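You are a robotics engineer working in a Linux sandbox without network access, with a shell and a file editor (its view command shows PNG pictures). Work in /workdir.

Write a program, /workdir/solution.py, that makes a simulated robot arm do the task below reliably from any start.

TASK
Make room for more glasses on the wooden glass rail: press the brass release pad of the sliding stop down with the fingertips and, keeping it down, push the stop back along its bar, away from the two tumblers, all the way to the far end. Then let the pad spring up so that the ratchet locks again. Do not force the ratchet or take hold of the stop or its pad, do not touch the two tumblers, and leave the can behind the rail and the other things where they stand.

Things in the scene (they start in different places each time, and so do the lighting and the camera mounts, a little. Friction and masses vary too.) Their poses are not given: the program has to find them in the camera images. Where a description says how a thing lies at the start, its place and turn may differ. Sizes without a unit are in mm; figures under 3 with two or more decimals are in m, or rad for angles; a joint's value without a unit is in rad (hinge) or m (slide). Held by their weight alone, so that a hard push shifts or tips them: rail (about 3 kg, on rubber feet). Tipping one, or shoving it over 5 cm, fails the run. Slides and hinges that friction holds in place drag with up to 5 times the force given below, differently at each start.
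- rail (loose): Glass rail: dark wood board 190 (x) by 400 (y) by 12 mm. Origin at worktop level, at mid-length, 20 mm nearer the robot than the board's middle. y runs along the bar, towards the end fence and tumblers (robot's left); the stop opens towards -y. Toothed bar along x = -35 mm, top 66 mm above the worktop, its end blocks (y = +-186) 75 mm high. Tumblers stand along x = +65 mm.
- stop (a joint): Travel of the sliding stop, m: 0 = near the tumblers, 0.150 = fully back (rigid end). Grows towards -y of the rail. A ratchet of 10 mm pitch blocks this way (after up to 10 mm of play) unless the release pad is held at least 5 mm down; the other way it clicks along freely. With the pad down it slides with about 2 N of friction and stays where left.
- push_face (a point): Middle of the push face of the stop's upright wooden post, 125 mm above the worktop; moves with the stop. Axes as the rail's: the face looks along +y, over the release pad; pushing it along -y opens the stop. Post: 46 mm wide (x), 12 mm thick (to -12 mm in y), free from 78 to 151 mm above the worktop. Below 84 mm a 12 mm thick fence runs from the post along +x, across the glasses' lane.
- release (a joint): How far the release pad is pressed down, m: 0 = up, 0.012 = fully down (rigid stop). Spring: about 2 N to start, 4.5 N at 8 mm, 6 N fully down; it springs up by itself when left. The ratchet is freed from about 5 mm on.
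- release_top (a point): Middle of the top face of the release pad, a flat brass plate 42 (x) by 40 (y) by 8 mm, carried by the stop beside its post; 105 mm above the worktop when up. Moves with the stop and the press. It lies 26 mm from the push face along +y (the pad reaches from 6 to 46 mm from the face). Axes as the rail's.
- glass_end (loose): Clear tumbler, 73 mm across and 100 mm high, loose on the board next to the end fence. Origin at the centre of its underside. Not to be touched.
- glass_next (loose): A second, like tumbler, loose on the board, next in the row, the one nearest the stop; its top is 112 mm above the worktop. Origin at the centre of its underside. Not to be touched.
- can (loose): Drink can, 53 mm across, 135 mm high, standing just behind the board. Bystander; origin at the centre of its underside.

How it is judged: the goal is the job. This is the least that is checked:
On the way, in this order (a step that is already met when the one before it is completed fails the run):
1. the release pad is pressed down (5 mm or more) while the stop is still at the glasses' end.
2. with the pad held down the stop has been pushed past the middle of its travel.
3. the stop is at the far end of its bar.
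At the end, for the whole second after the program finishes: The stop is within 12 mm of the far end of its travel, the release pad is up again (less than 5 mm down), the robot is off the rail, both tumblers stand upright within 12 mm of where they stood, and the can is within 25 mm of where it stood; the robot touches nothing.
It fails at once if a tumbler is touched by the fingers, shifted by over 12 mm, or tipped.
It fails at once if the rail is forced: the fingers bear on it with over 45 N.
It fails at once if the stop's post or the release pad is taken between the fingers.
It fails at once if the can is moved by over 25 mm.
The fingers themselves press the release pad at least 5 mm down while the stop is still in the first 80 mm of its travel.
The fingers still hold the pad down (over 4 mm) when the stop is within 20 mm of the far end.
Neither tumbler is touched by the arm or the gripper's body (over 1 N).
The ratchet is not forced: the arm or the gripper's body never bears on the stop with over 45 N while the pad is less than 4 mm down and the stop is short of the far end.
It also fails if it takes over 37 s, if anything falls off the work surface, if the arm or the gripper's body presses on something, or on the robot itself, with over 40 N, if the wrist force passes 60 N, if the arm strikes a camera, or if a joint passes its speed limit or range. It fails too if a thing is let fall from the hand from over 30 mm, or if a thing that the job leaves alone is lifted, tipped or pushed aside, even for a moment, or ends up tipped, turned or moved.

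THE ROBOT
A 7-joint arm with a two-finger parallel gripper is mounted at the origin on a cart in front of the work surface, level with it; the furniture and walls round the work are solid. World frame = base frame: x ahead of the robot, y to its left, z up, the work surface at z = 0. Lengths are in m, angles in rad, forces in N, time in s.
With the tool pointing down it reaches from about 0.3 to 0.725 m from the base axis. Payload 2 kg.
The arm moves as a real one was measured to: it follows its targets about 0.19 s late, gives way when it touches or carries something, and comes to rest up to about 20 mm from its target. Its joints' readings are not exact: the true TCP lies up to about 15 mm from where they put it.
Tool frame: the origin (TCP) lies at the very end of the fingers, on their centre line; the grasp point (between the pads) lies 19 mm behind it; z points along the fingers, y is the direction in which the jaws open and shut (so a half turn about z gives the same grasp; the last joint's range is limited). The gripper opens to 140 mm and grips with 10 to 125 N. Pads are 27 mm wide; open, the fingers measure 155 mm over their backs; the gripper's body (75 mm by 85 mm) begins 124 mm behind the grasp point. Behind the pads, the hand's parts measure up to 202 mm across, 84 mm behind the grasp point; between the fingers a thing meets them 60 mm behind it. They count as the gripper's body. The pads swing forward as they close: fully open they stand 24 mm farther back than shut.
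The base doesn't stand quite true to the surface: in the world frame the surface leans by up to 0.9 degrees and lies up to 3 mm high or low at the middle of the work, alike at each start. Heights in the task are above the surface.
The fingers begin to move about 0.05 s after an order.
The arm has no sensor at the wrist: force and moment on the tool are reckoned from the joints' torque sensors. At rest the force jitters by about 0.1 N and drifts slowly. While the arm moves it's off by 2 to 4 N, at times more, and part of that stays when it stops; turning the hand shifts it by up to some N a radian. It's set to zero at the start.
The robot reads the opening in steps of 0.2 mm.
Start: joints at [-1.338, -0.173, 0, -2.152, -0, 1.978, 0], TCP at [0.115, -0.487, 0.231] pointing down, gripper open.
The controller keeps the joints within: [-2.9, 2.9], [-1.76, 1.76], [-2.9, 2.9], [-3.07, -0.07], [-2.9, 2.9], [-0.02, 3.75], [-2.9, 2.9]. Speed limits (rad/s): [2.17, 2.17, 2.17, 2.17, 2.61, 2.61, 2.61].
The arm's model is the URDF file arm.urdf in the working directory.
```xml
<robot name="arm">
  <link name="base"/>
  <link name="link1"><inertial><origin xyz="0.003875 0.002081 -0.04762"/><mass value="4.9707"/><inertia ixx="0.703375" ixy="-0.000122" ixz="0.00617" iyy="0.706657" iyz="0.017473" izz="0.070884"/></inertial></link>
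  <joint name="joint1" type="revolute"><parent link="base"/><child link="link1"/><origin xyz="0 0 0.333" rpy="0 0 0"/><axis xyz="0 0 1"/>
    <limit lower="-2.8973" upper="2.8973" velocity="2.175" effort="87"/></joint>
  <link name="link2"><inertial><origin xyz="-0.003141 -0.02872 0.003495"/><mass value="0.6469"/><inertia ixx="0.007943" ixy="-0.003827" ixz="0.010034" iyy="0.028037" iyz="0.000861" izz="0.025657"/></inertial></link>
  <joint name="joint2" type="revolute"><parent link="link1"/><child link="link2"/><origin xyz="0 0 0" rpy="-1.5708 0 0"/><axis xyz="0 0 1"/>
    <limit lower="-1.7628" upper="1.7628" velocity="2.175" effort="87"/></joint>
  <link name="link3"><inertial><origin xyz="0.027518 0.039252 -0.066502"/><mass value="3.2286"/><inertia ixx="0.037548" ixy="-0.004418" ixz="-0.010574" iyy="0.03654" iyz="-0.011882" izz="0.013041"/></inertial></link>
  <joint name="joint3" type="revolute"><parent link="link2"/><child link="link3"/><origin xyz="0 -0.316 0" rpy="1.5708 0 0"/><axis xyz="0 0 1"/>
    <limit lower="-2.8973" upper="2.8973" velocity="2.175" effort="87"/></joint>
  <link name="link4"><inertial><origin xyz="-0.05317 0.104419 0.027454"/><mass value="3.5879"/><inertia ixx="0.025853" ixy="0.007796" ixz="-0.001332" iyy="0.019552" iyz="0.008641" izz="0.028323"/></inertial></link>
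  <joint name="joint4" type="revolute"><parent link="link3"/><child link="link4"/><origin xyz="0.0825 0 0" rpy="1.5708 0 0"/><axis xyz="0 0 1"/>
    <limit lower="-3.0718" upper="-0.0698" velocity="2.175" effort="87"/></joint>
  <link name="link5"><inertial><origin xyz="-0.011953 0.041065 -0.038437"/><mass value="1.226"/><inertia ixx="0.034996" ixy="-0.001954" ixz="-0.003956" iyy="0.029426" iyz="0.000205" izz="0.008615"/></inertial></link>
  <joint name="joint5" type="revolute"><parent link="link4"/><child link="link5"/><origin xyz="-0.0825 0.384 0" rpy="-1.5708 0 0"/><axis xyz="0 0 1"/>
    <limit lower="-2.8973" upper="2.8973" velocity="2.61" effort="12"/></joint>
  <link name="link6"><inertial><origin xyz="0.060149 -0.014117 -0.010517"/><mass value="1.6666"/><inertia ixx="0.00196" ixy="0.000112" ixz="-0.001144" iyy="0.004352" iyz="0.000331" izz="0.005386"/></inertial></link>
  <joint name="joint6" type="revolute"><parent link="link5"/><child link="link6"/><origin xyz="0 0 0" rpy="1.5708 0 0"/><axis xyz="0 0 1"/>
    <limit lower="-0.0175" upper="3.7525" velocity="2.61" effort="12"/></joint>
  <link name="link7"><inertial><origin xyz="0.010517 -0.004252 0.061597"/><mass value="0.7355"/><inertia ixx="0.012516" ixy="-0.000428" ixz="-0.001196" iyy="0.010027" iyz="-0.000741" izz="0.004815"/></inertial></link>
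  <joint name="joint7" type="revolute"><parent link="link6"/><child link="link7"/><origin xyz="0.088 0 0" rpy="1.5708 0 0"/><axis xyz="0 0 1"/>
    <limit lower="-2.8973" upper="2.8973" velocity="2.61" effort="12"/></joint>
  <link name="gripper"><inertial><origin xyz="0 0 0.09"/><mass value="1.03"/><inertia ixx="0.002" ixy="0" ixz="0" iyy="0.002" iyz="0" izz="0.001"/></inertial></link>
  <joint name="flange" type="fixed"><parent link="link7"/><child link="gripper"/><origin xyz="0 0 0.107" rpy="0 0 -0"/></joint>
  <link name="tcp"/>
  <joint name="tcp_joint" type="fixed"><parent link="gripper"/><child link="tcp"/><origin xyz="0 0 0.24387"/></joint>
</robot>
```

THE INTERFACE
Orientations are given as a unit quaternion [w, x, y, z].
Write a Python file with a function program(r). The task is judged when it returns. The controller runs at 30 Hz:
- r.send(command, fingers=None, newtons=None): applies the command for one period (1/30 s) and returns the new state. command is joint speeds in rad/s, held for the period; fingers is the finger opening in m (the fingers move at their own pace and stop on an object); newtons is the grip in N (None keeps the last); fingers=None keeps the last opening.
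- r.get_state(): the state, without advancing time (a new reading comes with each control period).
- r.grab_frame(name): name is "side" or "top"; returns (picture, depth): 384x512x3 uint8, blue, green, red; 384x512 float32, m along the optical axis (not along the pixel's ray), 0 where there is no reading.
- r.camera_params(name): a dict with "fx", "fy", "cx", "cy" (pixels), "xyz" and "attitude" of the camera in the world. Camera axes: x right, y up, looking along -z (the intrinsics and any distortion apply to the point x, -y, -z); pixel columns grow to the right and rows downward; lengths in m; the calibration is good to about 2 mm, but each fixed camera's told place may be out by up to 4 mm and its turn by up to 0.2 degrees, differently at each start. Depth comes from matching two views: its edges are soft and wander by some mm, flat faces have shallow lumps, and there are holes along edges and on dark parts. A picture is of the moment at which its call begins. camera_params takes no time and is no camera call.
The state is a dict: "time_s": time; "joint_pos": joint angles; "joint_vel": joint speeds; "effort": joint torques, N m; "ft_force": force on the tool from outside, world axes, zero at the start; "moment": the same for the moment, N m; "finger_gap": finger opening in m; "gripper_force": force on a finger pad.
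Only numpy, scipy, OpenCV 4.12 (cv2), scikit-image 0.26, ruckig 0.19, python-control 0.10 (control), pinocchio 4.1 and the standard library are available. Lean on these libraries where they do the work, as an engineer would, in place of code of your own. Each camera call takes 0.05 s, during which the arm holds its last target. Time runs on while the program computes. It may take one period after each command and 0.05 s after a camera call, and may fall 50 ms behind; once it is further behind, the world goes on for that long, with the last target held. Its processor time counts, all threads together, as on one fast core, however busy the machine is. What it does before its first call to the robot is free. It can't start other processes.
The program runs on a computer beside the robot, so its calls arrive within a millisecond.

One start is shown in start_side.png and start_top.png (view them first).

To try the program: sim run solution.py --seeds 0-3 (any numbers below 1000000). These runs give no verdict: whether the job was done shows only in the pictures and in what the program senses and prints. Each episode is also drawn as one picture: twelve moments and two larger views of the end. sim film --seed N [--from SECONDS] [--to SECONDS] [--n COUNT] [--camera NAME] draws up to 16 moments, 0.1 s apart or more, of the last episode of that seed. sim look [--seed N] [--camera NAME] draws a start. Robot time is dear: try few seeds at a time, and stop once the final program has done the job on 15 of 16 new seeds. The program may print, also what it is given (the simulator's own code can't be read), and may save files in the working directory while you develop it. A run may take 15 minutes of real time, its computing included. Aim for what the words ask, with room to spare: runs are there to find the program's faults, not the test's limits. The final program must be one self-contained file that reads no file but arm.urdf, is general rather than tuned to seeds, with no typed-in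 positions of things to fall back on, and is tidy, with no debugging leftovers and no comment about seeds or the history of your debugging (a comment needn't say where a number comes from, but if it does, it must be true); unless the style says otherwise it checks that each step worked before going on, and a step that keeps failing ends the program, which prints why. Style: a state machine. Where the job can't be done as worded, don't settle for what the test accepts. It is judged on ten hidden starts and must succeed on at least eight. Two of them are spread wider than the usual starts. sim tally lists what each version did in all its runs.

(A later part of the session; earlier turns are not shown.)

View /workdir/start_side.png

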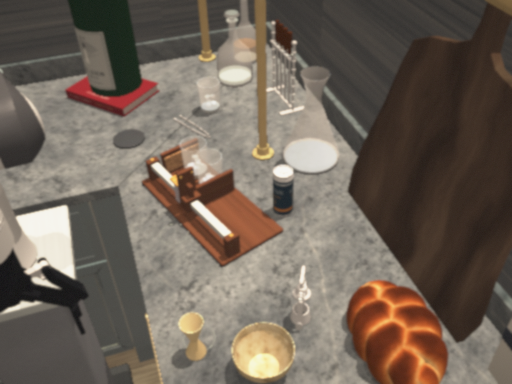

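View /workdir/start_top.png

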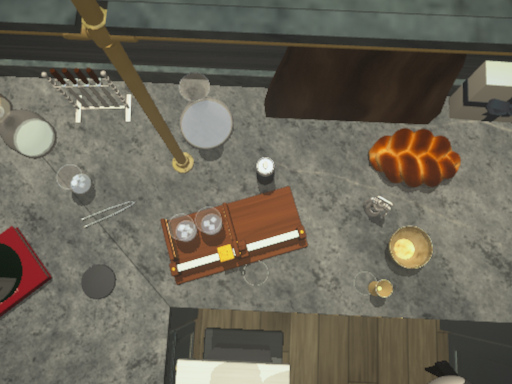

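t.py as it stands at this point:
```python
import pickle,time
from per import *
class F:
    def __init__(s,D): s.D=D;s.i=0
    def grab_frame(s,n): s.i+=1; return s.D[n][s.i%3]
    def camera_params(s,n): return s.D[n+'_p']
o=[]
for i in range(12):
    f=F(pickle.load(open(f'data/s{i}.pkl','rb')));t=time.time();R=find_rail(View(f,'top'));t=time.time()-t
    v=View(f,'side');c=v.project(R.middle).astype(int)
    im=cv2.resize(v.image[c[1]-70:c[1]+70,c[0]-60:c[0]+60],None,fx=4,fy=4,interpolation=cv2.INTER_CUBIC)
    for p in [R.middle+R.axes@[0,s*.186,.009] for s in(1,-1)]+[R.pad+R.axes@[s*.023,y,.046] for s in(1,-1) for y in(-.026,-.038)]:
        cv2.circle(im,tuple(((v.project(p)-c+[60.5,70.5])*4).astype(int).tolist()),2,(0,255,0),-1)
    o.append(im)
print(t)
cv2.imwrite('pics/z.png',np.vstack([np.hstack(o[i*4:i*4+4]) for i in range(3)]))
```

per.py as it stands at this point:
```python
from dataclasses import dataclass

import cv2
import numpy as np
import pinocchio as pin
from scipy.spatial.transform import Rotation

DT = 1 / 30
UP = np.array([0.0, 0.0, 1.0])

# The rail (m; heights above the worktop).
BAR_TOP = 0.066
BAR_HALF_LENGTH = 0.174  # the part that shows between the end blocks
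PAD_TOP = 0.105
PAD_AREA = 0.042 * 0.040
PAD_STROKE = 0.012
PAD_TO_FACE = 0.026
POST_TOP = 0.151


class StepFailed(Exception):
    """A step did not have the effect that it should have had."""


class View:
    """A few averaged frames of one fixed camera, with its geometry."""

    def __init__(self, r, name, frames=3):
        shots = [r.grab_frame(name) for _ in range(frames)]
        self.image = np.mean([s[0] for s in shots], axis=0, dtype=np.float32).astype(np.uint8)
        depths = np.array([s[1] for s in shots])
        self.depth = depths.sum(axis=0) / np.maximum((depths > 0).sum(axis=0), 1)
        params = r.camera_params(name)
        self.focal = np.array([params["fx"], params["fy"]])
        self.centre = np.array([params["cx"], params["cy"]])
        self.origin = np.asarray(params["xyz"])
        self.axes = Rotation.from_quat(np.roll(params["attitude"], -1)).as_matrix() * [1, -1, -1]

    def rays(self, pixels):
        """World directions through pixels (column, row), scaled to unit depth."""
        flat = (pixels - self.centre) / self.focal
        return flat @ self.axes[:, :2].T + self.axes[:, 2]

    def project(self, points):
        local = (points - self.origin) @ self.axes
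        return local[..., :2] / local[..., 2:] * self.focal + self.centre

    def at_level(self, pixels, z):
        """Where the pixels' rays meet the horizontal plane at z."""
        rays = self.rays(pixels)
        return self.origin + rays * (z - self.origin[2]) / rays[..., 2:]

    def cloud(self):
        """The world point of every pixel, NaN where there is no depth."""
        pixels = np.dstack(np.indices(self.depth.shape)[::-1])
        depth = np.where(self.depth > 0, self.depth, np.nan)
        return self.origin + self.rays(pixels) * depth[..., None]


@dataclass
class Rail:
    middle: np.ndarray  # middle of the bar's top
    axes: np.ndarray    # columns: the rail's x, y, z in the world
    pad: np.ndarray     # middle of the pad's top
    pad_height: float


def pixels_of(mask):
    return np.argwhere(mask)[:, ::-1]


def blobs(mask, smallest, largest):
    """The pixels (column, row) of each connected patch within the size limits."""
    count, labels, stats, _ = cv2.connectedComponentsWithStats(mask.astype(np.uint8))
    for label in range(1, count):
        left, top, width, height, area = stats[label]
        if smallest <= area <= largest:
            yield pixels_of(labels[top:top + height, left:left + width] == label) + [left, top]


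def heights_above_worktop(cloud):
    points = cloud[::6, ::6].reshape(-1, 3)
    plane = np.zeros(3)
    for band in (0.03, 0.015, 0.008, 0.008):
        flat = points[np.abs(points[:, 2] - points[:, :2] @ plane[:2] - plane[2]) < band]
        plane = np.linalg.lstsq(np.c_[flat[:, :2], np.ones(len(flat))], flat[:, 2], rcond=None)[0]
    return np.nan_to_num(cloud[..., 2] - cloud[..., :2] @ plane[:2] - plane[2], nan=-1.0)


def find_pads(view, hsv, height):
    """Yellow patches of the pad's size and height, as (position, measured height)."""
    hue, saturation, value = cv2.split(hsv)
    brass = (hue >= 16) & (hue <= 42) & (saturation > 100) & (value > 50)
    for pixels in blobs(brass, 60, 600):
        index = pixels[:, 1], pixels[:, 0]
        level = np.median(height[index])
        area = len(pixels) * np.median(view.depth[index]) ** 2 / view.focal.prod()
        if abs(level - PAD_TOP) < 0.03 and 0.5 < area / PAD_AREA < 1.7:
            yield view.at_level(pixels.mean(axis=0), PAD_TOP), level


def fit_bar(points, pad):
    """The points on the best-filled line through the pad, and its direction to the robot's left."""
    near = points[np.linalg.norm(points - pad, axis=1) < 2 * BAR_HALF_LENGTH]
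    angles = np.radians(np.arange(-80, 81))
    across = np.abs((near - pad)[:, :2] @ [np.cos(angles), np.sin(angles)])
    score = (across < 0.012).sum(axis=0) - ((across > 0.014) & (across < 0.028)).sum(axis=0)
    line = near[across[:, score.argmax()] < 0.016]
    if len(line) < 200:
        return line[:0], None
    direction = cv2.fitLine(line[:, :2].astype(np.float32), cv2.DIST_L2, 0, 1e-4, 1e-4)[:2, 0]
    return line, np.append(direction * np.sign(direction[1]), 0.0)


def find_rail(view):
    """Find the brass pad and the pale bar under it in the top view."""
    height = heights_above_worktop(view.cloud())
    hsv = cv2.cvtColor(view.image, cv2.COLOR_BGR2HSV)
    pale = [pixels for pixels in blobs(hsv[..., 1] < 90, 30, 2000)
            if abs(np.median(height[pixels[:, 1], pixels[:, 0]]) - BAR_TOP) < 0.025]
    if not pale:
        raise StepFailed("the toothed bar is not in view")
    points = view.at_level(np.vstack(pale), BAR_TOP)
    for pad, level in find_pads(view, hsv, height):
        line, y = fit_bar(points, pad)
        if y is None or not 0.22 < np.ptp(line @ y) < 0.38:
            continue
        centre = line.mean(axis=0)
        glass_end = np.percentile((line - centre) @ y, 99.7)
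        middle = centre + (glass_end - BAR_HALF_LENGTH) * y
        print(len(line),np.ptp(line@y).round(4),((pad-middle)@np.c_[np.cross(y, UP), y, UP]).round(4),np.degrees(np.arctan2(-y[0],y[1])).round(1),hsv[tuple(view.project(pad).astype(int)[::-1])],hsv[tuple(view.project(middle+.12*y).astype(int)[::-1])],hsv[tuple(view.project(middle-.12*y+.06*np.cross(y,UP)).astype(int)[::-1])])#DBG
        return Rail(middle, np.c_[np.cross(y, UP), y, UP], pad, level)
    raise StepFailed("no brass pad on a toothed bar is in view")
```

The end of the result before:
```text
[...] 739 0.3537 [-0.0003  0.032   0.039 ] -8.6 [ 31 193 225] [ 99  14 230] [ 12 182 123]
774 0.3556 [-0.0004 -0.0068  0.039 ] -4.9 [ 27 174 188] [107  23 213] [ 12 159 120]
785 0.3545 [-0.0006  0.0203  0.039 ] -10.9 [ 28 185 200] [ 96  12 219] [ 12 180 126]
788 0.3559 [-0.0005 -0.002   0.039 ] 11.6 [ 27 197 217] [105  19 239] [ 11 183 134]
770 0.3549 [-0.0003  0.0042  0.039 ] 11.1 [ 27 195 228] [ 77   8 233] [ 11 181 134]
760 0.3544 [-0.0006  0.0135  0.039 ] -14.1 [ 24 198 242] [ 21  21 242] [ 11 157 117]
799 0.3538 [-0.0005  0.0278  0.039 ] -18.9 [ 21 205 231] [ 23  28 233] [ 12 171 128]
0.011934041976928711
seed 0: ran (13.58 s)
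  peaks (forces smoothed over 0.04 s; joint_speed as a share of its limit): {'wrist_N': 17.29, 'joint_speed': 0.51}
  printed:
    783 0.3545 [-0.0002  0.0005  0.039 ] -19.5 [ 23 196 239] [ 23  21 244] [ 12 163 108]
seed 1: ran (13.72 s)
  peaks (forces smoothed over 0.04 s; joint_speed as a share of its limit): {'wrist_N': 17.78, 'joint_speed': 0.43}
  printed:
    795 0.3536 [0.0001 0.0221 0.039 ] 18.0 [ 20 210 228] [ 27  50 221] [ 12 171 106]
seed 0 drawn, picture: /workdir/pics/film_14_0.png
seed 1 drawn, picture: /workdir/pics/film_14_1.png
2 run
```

```bash
cd /workdir; sed -i 's/BAR_HALF_LENGTH = 0.174/BAR_HALF_LENGTH = 0.176/' per.py; cat > a.py <<'E'
import pickle,glob
from per import *
np.set_printoptions(suppress=True,linewidth=200,precision=1)
def mk(d): v=View.__new__(View);v.__dict__=d;return v
rows=[]
for f in sorted(glob.glob('data/e_*')):
    V=pickle.load(open(f,'rb'));L=V['log'];R=V['rail'];A=R['axes']
    for l in np.r_[L[80:170:6],L[170::4]]: print('%.2f %d'%tuple(l[:2]),(l[22:25]-R['pad'])@A*1e3,(l[25:28]-R['pad'])@A*1e3,l[16:19]@A,(l[2:9]-l[9:16])*1e3,l[-1])
    o=[]
    for k,p in(('s1',L[169,25:28]),('s2',L[-1,25:28]),('t1',L[169,25:28])):
        v=mk(V[k]);c=v.project(p).astype(int)
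        dd=cv2.applyColorMap(np.clip((v.depth-((p-v.origin)@v.axes)[2]+.12)/.2*255,0,255).astype('u1'),cv2.COLORMAP_TURBO);dd[v.depth==0]=0
        for I in([v.image,dd] if k=='s1' else [v.image]):
            im=cv2.resize(I[c[1]-80:c[1]+40,c[0]-40:c[0]+40],None,fx=6,fy=6,interpolation=cv2.INTER_NEAREST)
            cv2.circle(im,tuple(((v.project(p)-c+[40.5,80.5])*6).astype(int).tolist()),3,(0,255,0),-1);o.append(im)
    rows.append(np.hstack(o))
cv2.imwrite('pics/z.png',np.vstack(rows))
E
python a.py
```

View /workdir/pics/z.png

View /workdir/pics/film_14_1.png

```text
3.00 0 [  4.3   2.8 104.8] [ 11.4 -13.5 119.6] [ 3.8 -0.5 -1.5] [ 44.9  -1.4  -9.7 -43.7  -0.   58.2  77.4] 0.0
3.20 0 [ 0.3  7.8 96.1] [  0.7   1.7 103.8] [ 2.2 -0.6 -0.8] [ 20.4  -2.3  -9.7 -26.4   0.   40.7  40.8] 0.0
3.40 1 [-0.  8. 95.] [-3.   4.7 95.6] [ 1.6 -0.7 -0. ] [12.  -3.4 -9.7 -9.2 -0.  22.8 25.9] 0.0
3.60 1 [-0.  8. 95.] [-2.9  4.4 94.6] [ 0.9  0.  -0.2] [12.1 -3.4 -9.1 -6.3 -0.  19.2 24.8] 0.0
3.80 1 [-0.  8. 95.] [-2.7  4.5 94.7] [ 1.3 -0.3 -0.9] [12.  -3.4 -9.  -6.4  0.  18.8 24.7] 0.0
4.00 2 [ 0.2  8.2 95. ] [-2.7  4.4 94.6] [ 1.1 -0.2 -0.7] [12.9 -3.7 -9.6 -6.8  0.  20.  26.3] 0.0
4.20 2 [ 1.2  9.6 95.2] [-2.   4.8 94.8] [ 1.7  0.5 -0.5] [ 17.7  -5.  -13.1  -9.3   0.   25.1  32.9] 0.0
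4.40 2 [ 1.7 10.8 95.2] [-0.6  5.8 95.1] [ 1.6 -1.6 -2.9] [ 20.1  -6.4 -14.7 -11.3  -0.   25.1  32.7] 0.0
4.60 2 [ 1.8 11.4 95.2] [ 0.1  7.1 94.8] [ 2.4 -1.3 -0.2] [ 19.1  -7.8 -14.1 -11.9  -0.   23.2  30. ] 0.0
4.80 2 [ 1.8 11.7 95.4] [ 0.3  7.8 94.5] [ 1.7 -1.4 -1. ] [ 17.5  -9.1 -13.1 -12.1  -0.   21.6  27.5] 0.0
5.00 2 [ 1.6 11.7 95.6] [ 0.4  8.2 94.4] [ 1.5 -1.5 -1.7] [ 16.5 -10.5 -12.3 -12.7  -0.   20.7  26.2] 0.0
5.20 2 [ 1.4 11.6 95.8] [ 0.5  8.2 94.4] [ 1.5 -2.2 -1. ] [ 16.1 -11.8 -11.8 -13.4   0.   20.2  25.6] 0.0
5.40 2 [ 1.2 11.5 96.1] [ 0.5  8.3 94.4] [ 1.6 -1.9 -1. ] [ 15.9 -13.3 -11.6 -14.3   0.   20.1  25.5] 0.0
5.60 2 [ 1.  11.4 96.3] [ 0.5  8.3 94.3] [ 1.7 -2.2 -1. ] [ 15.8 -14.7 -11.5 -15.2  -0.   20.   25.4] 0.0
5.80 2 [ 0.8 11.3 96.6] [ 0.5  8.3 94.4] [ 1.7 -2.1 -1.1] [ 15.7 -16.  -11.4 -16.1   0.1  20.   25.3] 0.0
6.30 3 [ 0.6 11.2 96. ] [ 0.5  8.3 94.3] [ 1.9 -2.  -1.1] [ 15.6 -16.4 -11.4 -18.3   0.   22.1  25.2] 0.0
6.43 3 [ 0.6 11.2 92.6] [ 0.6  8.3 94.1] [ 2.1 -1.9 -0.5] [ 15.7 -13.5 -11.3 -23.3   0.   29.5  25.2] 0.0
6.57 3 [ 0.6 11.2 89.3] [ 0.5  8.2 92.4] [ 1.9 -1.  -0.6] [ 15.7 -10.5 -11.4 -24.    0.   32.1  25.2] 0.0
6.70 3 [ 0.6 11.2 86. ] [-0.   7.9 89.6] [ 3.3  1.6 -0.7] [ 15.6  -7.4 -11.4 -21.9   0.   32.4  25.2] 0.0
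6.83 3 [ 0.6 11.2 82.7] [-0.6  7.6 86.6] [ 2.5 -0.2 -1.6] [ 15.7  -4.2 -11.4 -19.4   0.   32.4  25.2] 0.0
6.97 3 [ 0.6 11.2 79.4] [-1.1  7.3 83.8] [ 2.2 -0.8  0.4] [ 15.7  -1.  -11.4 -17.   -0.   32.3  25.2] 0.0
7.10 3 [ 0.6 11.2 76. ] [-1.6  7.1 81.1] [1.7 0.5 0.5] [ 15.6   2.2 -11.4 -14.8  -0.   32.5  25.2] 0.0
7.23 3 [ 0.6 11.2 72.7] [-1.9  6.9 78.2] [ 3.9  1.5 -0.8] [ 15.6   4.6 -11.3 -13.3  -0.   32.5  25.2] 0.0
7.37 3 [ 0.6 11.2 69.4] [-2.   6.8 75. ] [ 3.1 -0.5  0.4] [ 15.6   5.5 -11.4 -12.6   0.   32.5  25.2] 0.0
7.50 3 [ 0.6 11.2 66.1] [-2.   6.9 71.6] [4.2 1.1 0.9] [ 15.6   5.6 -11.4 -12.3   0.   32.3  25.2] 0.0
7.63 3 [ 0.6 11.2 62.8] [-2.   6.8 68.2] [ 3.1  1.2 -0.6] [ 15.7   5.5 -11.3 -12.2   0.   32.2  25.2] 0.0
7.77 3 [ 0.6 11.2 59.5] [-1.9  6.9 64.9] [ 4.   1.3 -0.5] [ 15.6   5.6 -11.3 -12.2   0.   32.2  25.2] 0.0
7.90 3 [ 0.6 11.2 56.2] [-1.9  6.9 61.6] [3.6 0.6 0.7] [ 15.6   5.7 -11.4 -12.1   0.1  32.3  25.2] 0.0
8.03 3 [ 0.6 11.2 52.8] [-1.9  6.9 58.3] [3.6 0.4 0.7] [ 15.6   5.9 -11.4 -12.    0.   32.4  25.2] 0.0
8.17 3 [ 0.6 11.1 49.5] [-1.9  6.9 55. ] [ 2.9 -0.4  0.1] [ 15.6   6.1 -11.4 -11.9   0.   32.4  25.2] 0.0
8.30 3 [ 0.6 11.1 46.2] [-1.9  6.9 51.7] [ 2.3 -0.8  1.4] [ 15.6   6.3 -11.4 -11.7  -0.   32.5  25.2] 0.0
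8.43 3 [ 0.6 11.1 42.9] [-1.9  6.9 48.4] [ 2.6 -1.1  0.7] [ 15.6   6.5 -11.4 -11.6   0.   32.5  25.2] 0.0
8.57 3 [ 0.6 11.1 39.6] [-1.9  6.9 45.1] [2.9 0.3 0.7] [ 15.6   6.7 -11.4 -11.5   0.   32.6  25.2] 0.0
8.70 3 [ 0.6 11.1 36.3] [-1.9  6.9 41.8] [ 2.2 -0.3  0.9] [ 15.6   6.8 -11.4 -11.4   0.   32.6  25.2] 0.0
8.83 3 [ 0.7 11.1 33. ] [-1.8  7.  38.5] [2.5 0.1 0.3] [ 15.6   7.1 -11.4 -11.3   0.   32.6  25.2] 0.0
8.97 3 [ 0.7 11.1 29.6] [-1.8  7.  35.2] [ 2.6 -2.3  0.5] [ 15.6   7.2 -11.4 -11.2   0.   32.7  25.2] 0.0
9.10 3 [ 0.7 11.1 26.3] [-1.8  6.9 31.9] [ 2.5 -1.1 -0.7] [ 15.6   7.4 -11.4 -11.    0.   32.7  25.2] 0.0
9.23 3 [ 0.7 11.1 23. ] [-1.8  7.  28.6] [ 2.2 -0.9  0.8] [ 15.6   7.5 -11.4 -10.9   0.   32.8  25.2] 0.0
9.37 3 [ 0.7 11.1 19.7] [-1.8  7.  25.3] [ 4.2  1.3 -0.8] [ 15.6   7.7 -11.4 -10.8   0.   32.9  25.2] 0.0
9.50 3 [ 0.7 11.1 16.4] [-1.8  7.  22. ] [ 4.1  0.2 -1.4] [ 15.6   7.9 -11.4 -10.7   0.   32.8  25.2] 0.0
9.63 3 [ 0.7 11.1 13.1] [-1.8  7.  18.7] [ 2.3 -0.9  0.1] [ 15.5   8.1 -11.4 -10.5  -0.   32.9  25.2] 0.0
9.77 3 [ 0.7 11.1  9.8] [-1.7  7.  15.4] [ 2.3 -1.6  0.7] [ 15.6   8.2 -11.4 -10.5  -0.   32.9  25.2] 0.0
9.90 3 [ 0.7 11.   6.5] [-1.7  7.  12.1] [ 2.8 -1.2  2.1] [ 15.6   8.4 -11.4 -10.4   0.   33.   25.2] 0.0
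10.03 3 [ 0.7 11.   3.2] [-1.7  7.   8.8] [ 0.9 -0.3 -0.8] [ 15.6   8.6 -11.4 -10.3  -0.   33.1  25.2] 0.0
10.17 3 [ 0.7 11.  -0.1] [-1.7  7.   5.5] [ 4.2  0.8 -0.1] [ 15.6   8.7 -11.3 -10.2   0.   33.1  25.2] 0.0
10.30 3 [ 0.7 11.  -3.4] [-1.6  7.1  2.3] [ 3.9 -0.7  2. ] [ 15.6   9.  -11.3 -10.1   0.   33.2  25.2] -0.0
10.43 3 [ 0.7 11.  -6.8] [-1.6  7.1  0.5] [ 2.6 -0.4  2. ] [ 15.5  11.7 -11.3 -11.3  -0.   36.9  25.1] -0.0
10.57 3 [  0.8  11.  -10.1] [-1.6  7.1 -1.1] [ 2.3 -0.6  3.3] [ 15.5  15.6 -11.3 -11.6   0.   40.   25. ] -0.0
10.70 3 [  0.8  11.  -13.4] [-1.6  7.1 -3.2] [ 2.8 -0.2  4.7] [ 15.5  18.5 -11.4 -11.4   0.   41.9  24.9] -0.0
10.83 3 [  0.8  11.  -16.7] [-1.6  7.2 -5.5] [ 1.5 -0.6  5.9] [ 15.4  20.9 -11.3 -11.4   0.   43.7  24.8] -0.0
10.97 3 [  0.8  11.  -20. ] [-1.5  7.2 -7.8] [ 2.5 -0.2  4. ] [ 15.4  23.2 -11.3 -11.6   0.   45.8  24.7] -0.0
11.10 3 [  0.8  10.9 -23.3] [-1.4  7.3 -9.6] [-0.7 -3.2  9.9] [ 15.4  26.3 -11.3 -12.2   0.   48.7  24.5] 0.0
11.23 3 [  0.8  10.9 -26.6] [-1.4  7.3 -9.6] [-1.  -3.   9.1] [ 15.4  32.4 -11.3 -14.8  -0.   57.4  24.1] -0.0
11.37 3 [  0.8  10.9 -29.9] [-1.4  7.3 -9.7] [-2.1 -3.6 11.1] [ 15.4  38.6 -11.3 -17.   -0.   65.6  23.9] 0.0
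11.50 4 [  0.8  10.9 -32.4] [-1.4  7.3 -9.8] [-2.7 -3.7 13.4] [ 15.3  43.3 -11.3 -18.5   0.   71.5  23.7] 0.0
11.63 4 [  0.8  10.9 -32.4] [-1.4  7.3 -9.8] [-3.  -3.7 14.8] [ 15.4  43.3 -11.4 -18.4   0.   71.3  23.5] 0.0
11.77 4 [  0.8  10.9 -32.4] [-1.4  7.3 -9.8] [-2.8 -3.7 14.7] [ 15.4  43.3 -11.3 -18.3   0.   71.2  23.4] 0.0
11.90 4 [  0.8  10.9 -32.4] [-1.4  7.3 -9.8] [-2.6 -3.6 14.6] [ 15.4  43.3 -11.3 -18.4   0.   71.3  23.5] 0.0
12.03 4 [  0.8  10.9 -32.4] [-1.4  7.3 -9.8] [-2.6 -3.6 14.6] [ 15.3  43.3 -11.3 -18.3   0.   71.3  23.4] 0.0
3.00 0 [ -0.9   0.6 105. ] [ -7.2 -17.  119.3] [ 1.3  0.5 -0.7] [ 41.4   3.3  -8.8 -36.1   0.   52.3  55.5] 0.0
3.20 0 [ 0.1  7.7 96.1] [ -3.    3.3 103.2] [2.  0.4 1.3] [ 17.5  -2.7  -8.9 -25.2  -0.   36.9  32.2] 0.0
3.40 1 [-0.  8. 95.] [-3.1  8.  95.3] [0.5 1.  1.5] [  9.8  -5.2  -8.8 -10.8  -0.   20.5  23.8] 0.0
3.60 1 [-0.  8. 95.] [-3.2  7.5 94.4] [3.6 1.9 0. ] [ 9.8 -5.3 -7.9 -8.2  0.  17.3 23.7] 0.0
3.80 1 [-0.  8. 95.] [-3.1  7.4 94.4] [ 3.1  2.4 -0.9] [ 9.8 -5.2 -7.8 -8.2 -0.  16.9 23.6] 0.0
4.00 2 [ 0.2  8.  95. ] [-3.1  7.4 94.4] [ 2.9  2.6 -0.8] [10.5 -5.6 -8.3 -8.8  0.  18.  25.3] 0.0
4.20 2 [ 1.4  8.3 95.3] [-2.5  7.3 94.6] [ 1.6  1.  -0.6] [ 14.5  -7.7 -11.4 -12.1  -0.   22.7  31.8] 0.0
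4.40 2 [ 2.1  8.6 95.4] [-1.   7.  94.7] [-0.4  2.1 -1.3] [ 17.8  -9.8 -13.9 -14.7  -0.   22.8  31.6] 0.0
4.60 2 [ 2.3  9.  95.6] [ 0.   7.2 94.4] [-0.1  0.8 -0.3] [ 18.  -11.9 -14.  -16.    0.   21.3  29.3] 0.0
4.80 2 [ 2.2  9.3 95.8] [ 0.6  7.6 94.1] [1.  1.7 0.6] [ 16.6 -13.9 -13.2 -17.1  -0.   19.9  26.9] 0.0
5.00 2 [ 1.9  9.4 96.2] [ 0.9  7.8 94. ] [0.  0.  1.1] [ 15.6 -16.  -12.4 -18.4  -0.1  19.1  25.5] 0.0
5.20 2 [ 1.5  9.5 96.6] [ 1.   7.7 94. ] [0.8 0.9 1.9] [ 15.1 -18.1 -11.8 -19.9  -0.   18.8  25. ] 0.0
5.40 2 [ 1.1  9.6 97. ] [ 1.1  7.8 93.9] [0.9 1.  2.2] [ 14.8 -20.2 -11.6 -21.5  -0.   18.7  24.8] 0.0
5.60 2 [ 0.6  9.7 97.4] [ 1.1  7.8 93.9] [0.5 1.2 2.2] [ 14.7 -22.2 -11.5 -23.1  -0.1  18.8  24.7] 0.0
5.80 2 [ 0.2  9.7 97.9] [ 1.1  7.8 93.9] [0.4 1.  2.3] [ 14.6 -24.3 -11.4 -24.8  -0.   18.8  24.6] 0.0
6.30 3 [-0.2  9.8 97.4] [ 1.1  7.8 93.9] [0.2 1.2 2.2] [ 14.6 -25.5 -11.4 -27.6  -0.   20.8  24.6] 0.0
6.43 3 [-0.2  9.8 94.1] [ 1.1  7.8 93.7] [0.5 2.  2. ] [ 14.6 -23.  -11.4 -32.5  -0.   27.9  24.6] 0.0
6.57 3 [-0.2  9.8 90.7] [ 1.   7.8 91.9] [3.1 1.8 0.4] [ 14.6 -20.5 -11.4 -33.2  -0.   30.2  24.6] 0.0
6.70 3 [-0.2  9.8 87.4] [ 0.4  7.9 89.1] [0.3 1.2 1.8] [ 14.6 -17.9 -11.4 -31.   -0.   30.3  24.6] 0.0
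6.83 3 [-0.2  9.8 84.1] [-0.3  8.  86.1] [2.1 2.7 0.8] [ 14.6 -15.1 -11.4 -28.4  -0.1  30.1  24.6] 0.0
6.97 3 [-0.2  9.8 80.8] [-0.9  8.1 83.2] [3.8 0.9 1.7] [ 14.6 -12.3 -11.4 -26.   -0.   29.9  24.6] 0.0
7.10 3 [-0.2  9.8 77.5] [-1.4  8.2 80.4] [0.6 0.3 1.1] [ 14.6  -9.5 -11.4 -23.7  -0.   29.8  24.6] 0.0
7.23 3 [-0.2  9.8 74.2] [-2.   8.4 77.7] [1.4 0.4 1.2] [ 14.5  -6.6 -11.4 -21.3  -0.1  29.8  24.6] 0.0
7.37 3 [-0.1  9.8 70.9] [-2.5  8.4 75. ] [ 1.2 -0.1  2.6] [ 14.6  -3.5 -11.4 -19.    0.   29.7  24.6] 0.0
7.50 3 [-0.1  9.8 67.5] [-3.1  8.6 72.3] [0.7 2.4 1.5] [ 14.6  -0.4 -11.4 -16.5  -0.   29.7  24.6] 0.0
7.63 3 [-0.1  9.8 64.2] [-3.6  8.6 69.5] [ 3.4 -0.1  0.7] [ 14.6   2.3 -11.3 -14.5  -0.1  29.7  24.6] 0.0
7.77 3 [-0.1  9.7 60.9] [-3.8  8.7 66.4] [2.5 0.8 3.3] [ 14.6   3.6 -11.3 -13.3  -0.   29.6  24.6] 0.0
7.90 3 [-0.1  9.7 57.6] [-3.9  8.6 63.1] [1.6 0.4 0.9] [ 14.6   3.9 -11.3 -12.8  -0.   29.4  24.6] 0.0
8.03 3 [-0.1  9.7 54.3] [-3.8  8.6 59.7] [1.5 0.9 2.4] [ 14.6   3.8 -11.3 -12.7  -0.   29.2  24.6] 0.0
8.17 3 [-0.1  9.7 51. ] [-3.8  8.6 56.3] [2.8 1.  1.6] [ 14.6   3.8 -11.3 -12.6  -0.   29.2  24.6] 0.0
8.30 3 [-0.1  9.7 47.7] [-3.8  8.6 53. ] [ 0.5 -0.2  1.8] [ 14.6   3.9 -11.3 -12.6  -0.1  29.1  24.6] 0.0
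8.43 3 [-0.1  9.7 44.4] [-3.8  8.6 49.7] [ 1.   1.4 -0.8] [ 14.6   4.1 -11.3 -12.5  -0.   29.2  24.5] 0.0
8.57 3 [-0.1  9.7 41.1] [-3.8  8.6 46.4] [0.9 0.5 1.4] [ 14.5   4.3 -11.3 -12.3  -0.   29.2  24.6] 0.0
8.70 3 [-0.1  9.7 37.8] [-3.7  8.6 43.1] [0.6 0.4 1.2] [ 14.6   4.4 -11.3 -12.2  -0.   29.2  24.6] 0.0
8.83 3 [-0.1  9.7 34.4] [-3.7  8.6 39.8] [-0.   1.1  1.8] [ 14.6   4.5 -11.3 -12.1  -0.   29.2  24.6] 0.0
8.97 3 [-0.1  9.7 31.1] [-3.7  8.6 36.5] [ 0.6  1.6 -0.4] [ 14.6   4.6 -11.4 -11.9  -0.1  29.3  24.6] 0.0
9.10 3 [-0.1  9.7 27.8] [-3.7  8.6 33.2] [ 1.2 -0.6  1. ] [ 14.6   4.8 -11.3 -11.8  -0.   29.3  24.6] 0.0
9.23 3 [-0.1  9.6 24.5] [-3.7  8.6 29.9] [2.2 1.4 1.1] [ 14.6   4.9 -11.3 -11.6  -0.   29.3  24.6] 0.0
9.37 3 [-0.1  9.6 21.2] [-3.7  8.6 26.6] [1.  0.8 1.3] [ 14.6   5.1 -11.3 -11.6  -0.1  29.3  24.6] 0.0
9.50 3 [-0.1  9.6 17.9] [-3.6  8.6 23.3] [ 2.  -0.3  1.8] [ 14.6   5.2 -11.3 -11.5  -0.1  29.3  24.6] 0.0
9.63 3 [-0.1  9.6 14.6] [-3.6  8.6 20. ] [0.4 1.3 2.2] [ 14.6   5.4 -11.3 -11.3  -0.   29.3  24.6] 0.0
9.77 3 [-0.1  9.6 11.3] [-3.6  8.6 16.7] [-0.6  1.7  2.5] [ 14.6   5.5 -11.3 -11.2  -0.   29.3  24.6] 0.0
9.90 3 [-0.1  9.6  8. ] [-3.6  8.6 13.5] [-0.2  2.4  0. ] [ 14.5   5.6 -11.3 -11.1  -0.1  29.3  24.5] 0.0
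10.03 3 [-0.1  9.6  4.7] [-3.6  8.6 10.1] [1.6 0.5 1.3] [ 14.6   5.8 -11.3 -11.   -0.   29.4  24.6] 0.0
10.17 3 [-0.1  9.5  1.4] [-3.5  8.6  6.9] [2.6 0.1 2.1] [ 14.6   5.9 -11.3 -10.9  -0.1  29.4  24.6] 0.0
10.30 3 [-0.   9.5 -1.9] [-3.5  8.6  3.6] [1.9 1.  1.1] [ 14.6   6.  -11.3 -10.8  -0.1  29.4  24.6] 0.0
10.43 3 [-0.   9.5 -5.2] [-3.5  8.5  1.8] [1.2 1.2 4.1] [ 14.6   8.5 -11.3 -11.8  -0.   32.6  24.6] 0.0
10.57 3 [-0.   9.5 -8.5] [-3.5  8.6  0.4] [1.1 2.1 3.5] [ 14.6  12.3 -11.3 -11.9  -0.   35.4  24.5] 0.0
10.70 3 [ -0.    9.5 -11.8] [-3.4  8.6 -1.5] [0.8 1.2 3.3] [ 14.5  15.1 -11.3 -11.6  -0.1  37.   24.5] 0.0
10.83 3 [ -0.    9.5 -15.1] [-3.4  8.6 -3.8] [2.1 1.5 5.3] [ 14.5  17.2 -11.3 -11.6  -0.   38.5  24.4] 0.0
10.97 3 [ -0.    9.5 -18.4] [-3.4  8.6 -6. ] [0.8 2.  5.4] [ 14.5  19.4 -11.3 -11.7  -0.   40.3  24.3] 0.0
11.10 3 [  0.    9.4 -21.7] [-3.3  8.6 -8.1] [0.4 2.2 4.9] [ 14.4  21.8 -11.3 -11.7  -0.   42.2  24.2] 0.0
11.23 3 [  0.    9.4 -25. ] [-3.3  8.6 -8.5] [-2.   0.7 10. ] [ 14.3  26.5 -11.2 -13.7  -0.   48.7  23.7] 0.0
11.37 3 [  0.    9.4 -28.3] [-3.3  8.6 -8.6] [-1.8  0.4 11.4] [ 14.3  31.7 -11.2 -15.9   0.   56.   23.5] 0.0
11.50 3 [  0.    9.4 -31.6] [-3.3  8.6 -8.6] [-2.4  0.3 14. ] [ 14.3  37.  -11.2 -17.9  -0.   63.   23.2] 0.0
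11.63 4 [  0.    9.4 -34.1] [-3.2  8.6 -8.7] [-3.2  0.6 16. ] [ 14.3  41.  -11.2 -19.2  -0.1  68.1  22.9] 0.0
11.77 4 [  0.    9.4 -34.1] [-3.2  8.7 -8.8] [-3.6  0.5 16.6] [ 14.3  41.  -11.2 -19.1  -0.   67.9  22.7] 0.0
11.90 4 [  0.    9.4 -34.1] [-3.2  8.7 -8.8] [-3.8  0.3 16.7] [ 14.2  41.  -11.2 -19.1  -0.   67.9  22.7] 0.0
12.03 4 [  0.    9.4 -34.1] [-3.2  8.6 -8.8] [-3.8  0.1 16.7] [ 14.3  41.  -11.2 -19.1  -0.   67.9  22.6] 0.0
12.17 4 [  0.    9.4 -34.1] [-3.2  8.7 -8.8] [-3.8  0.1 16.6] [ 14.2  41.  -11.3 -19.   -0.   67.9  22.6] 0.0
```

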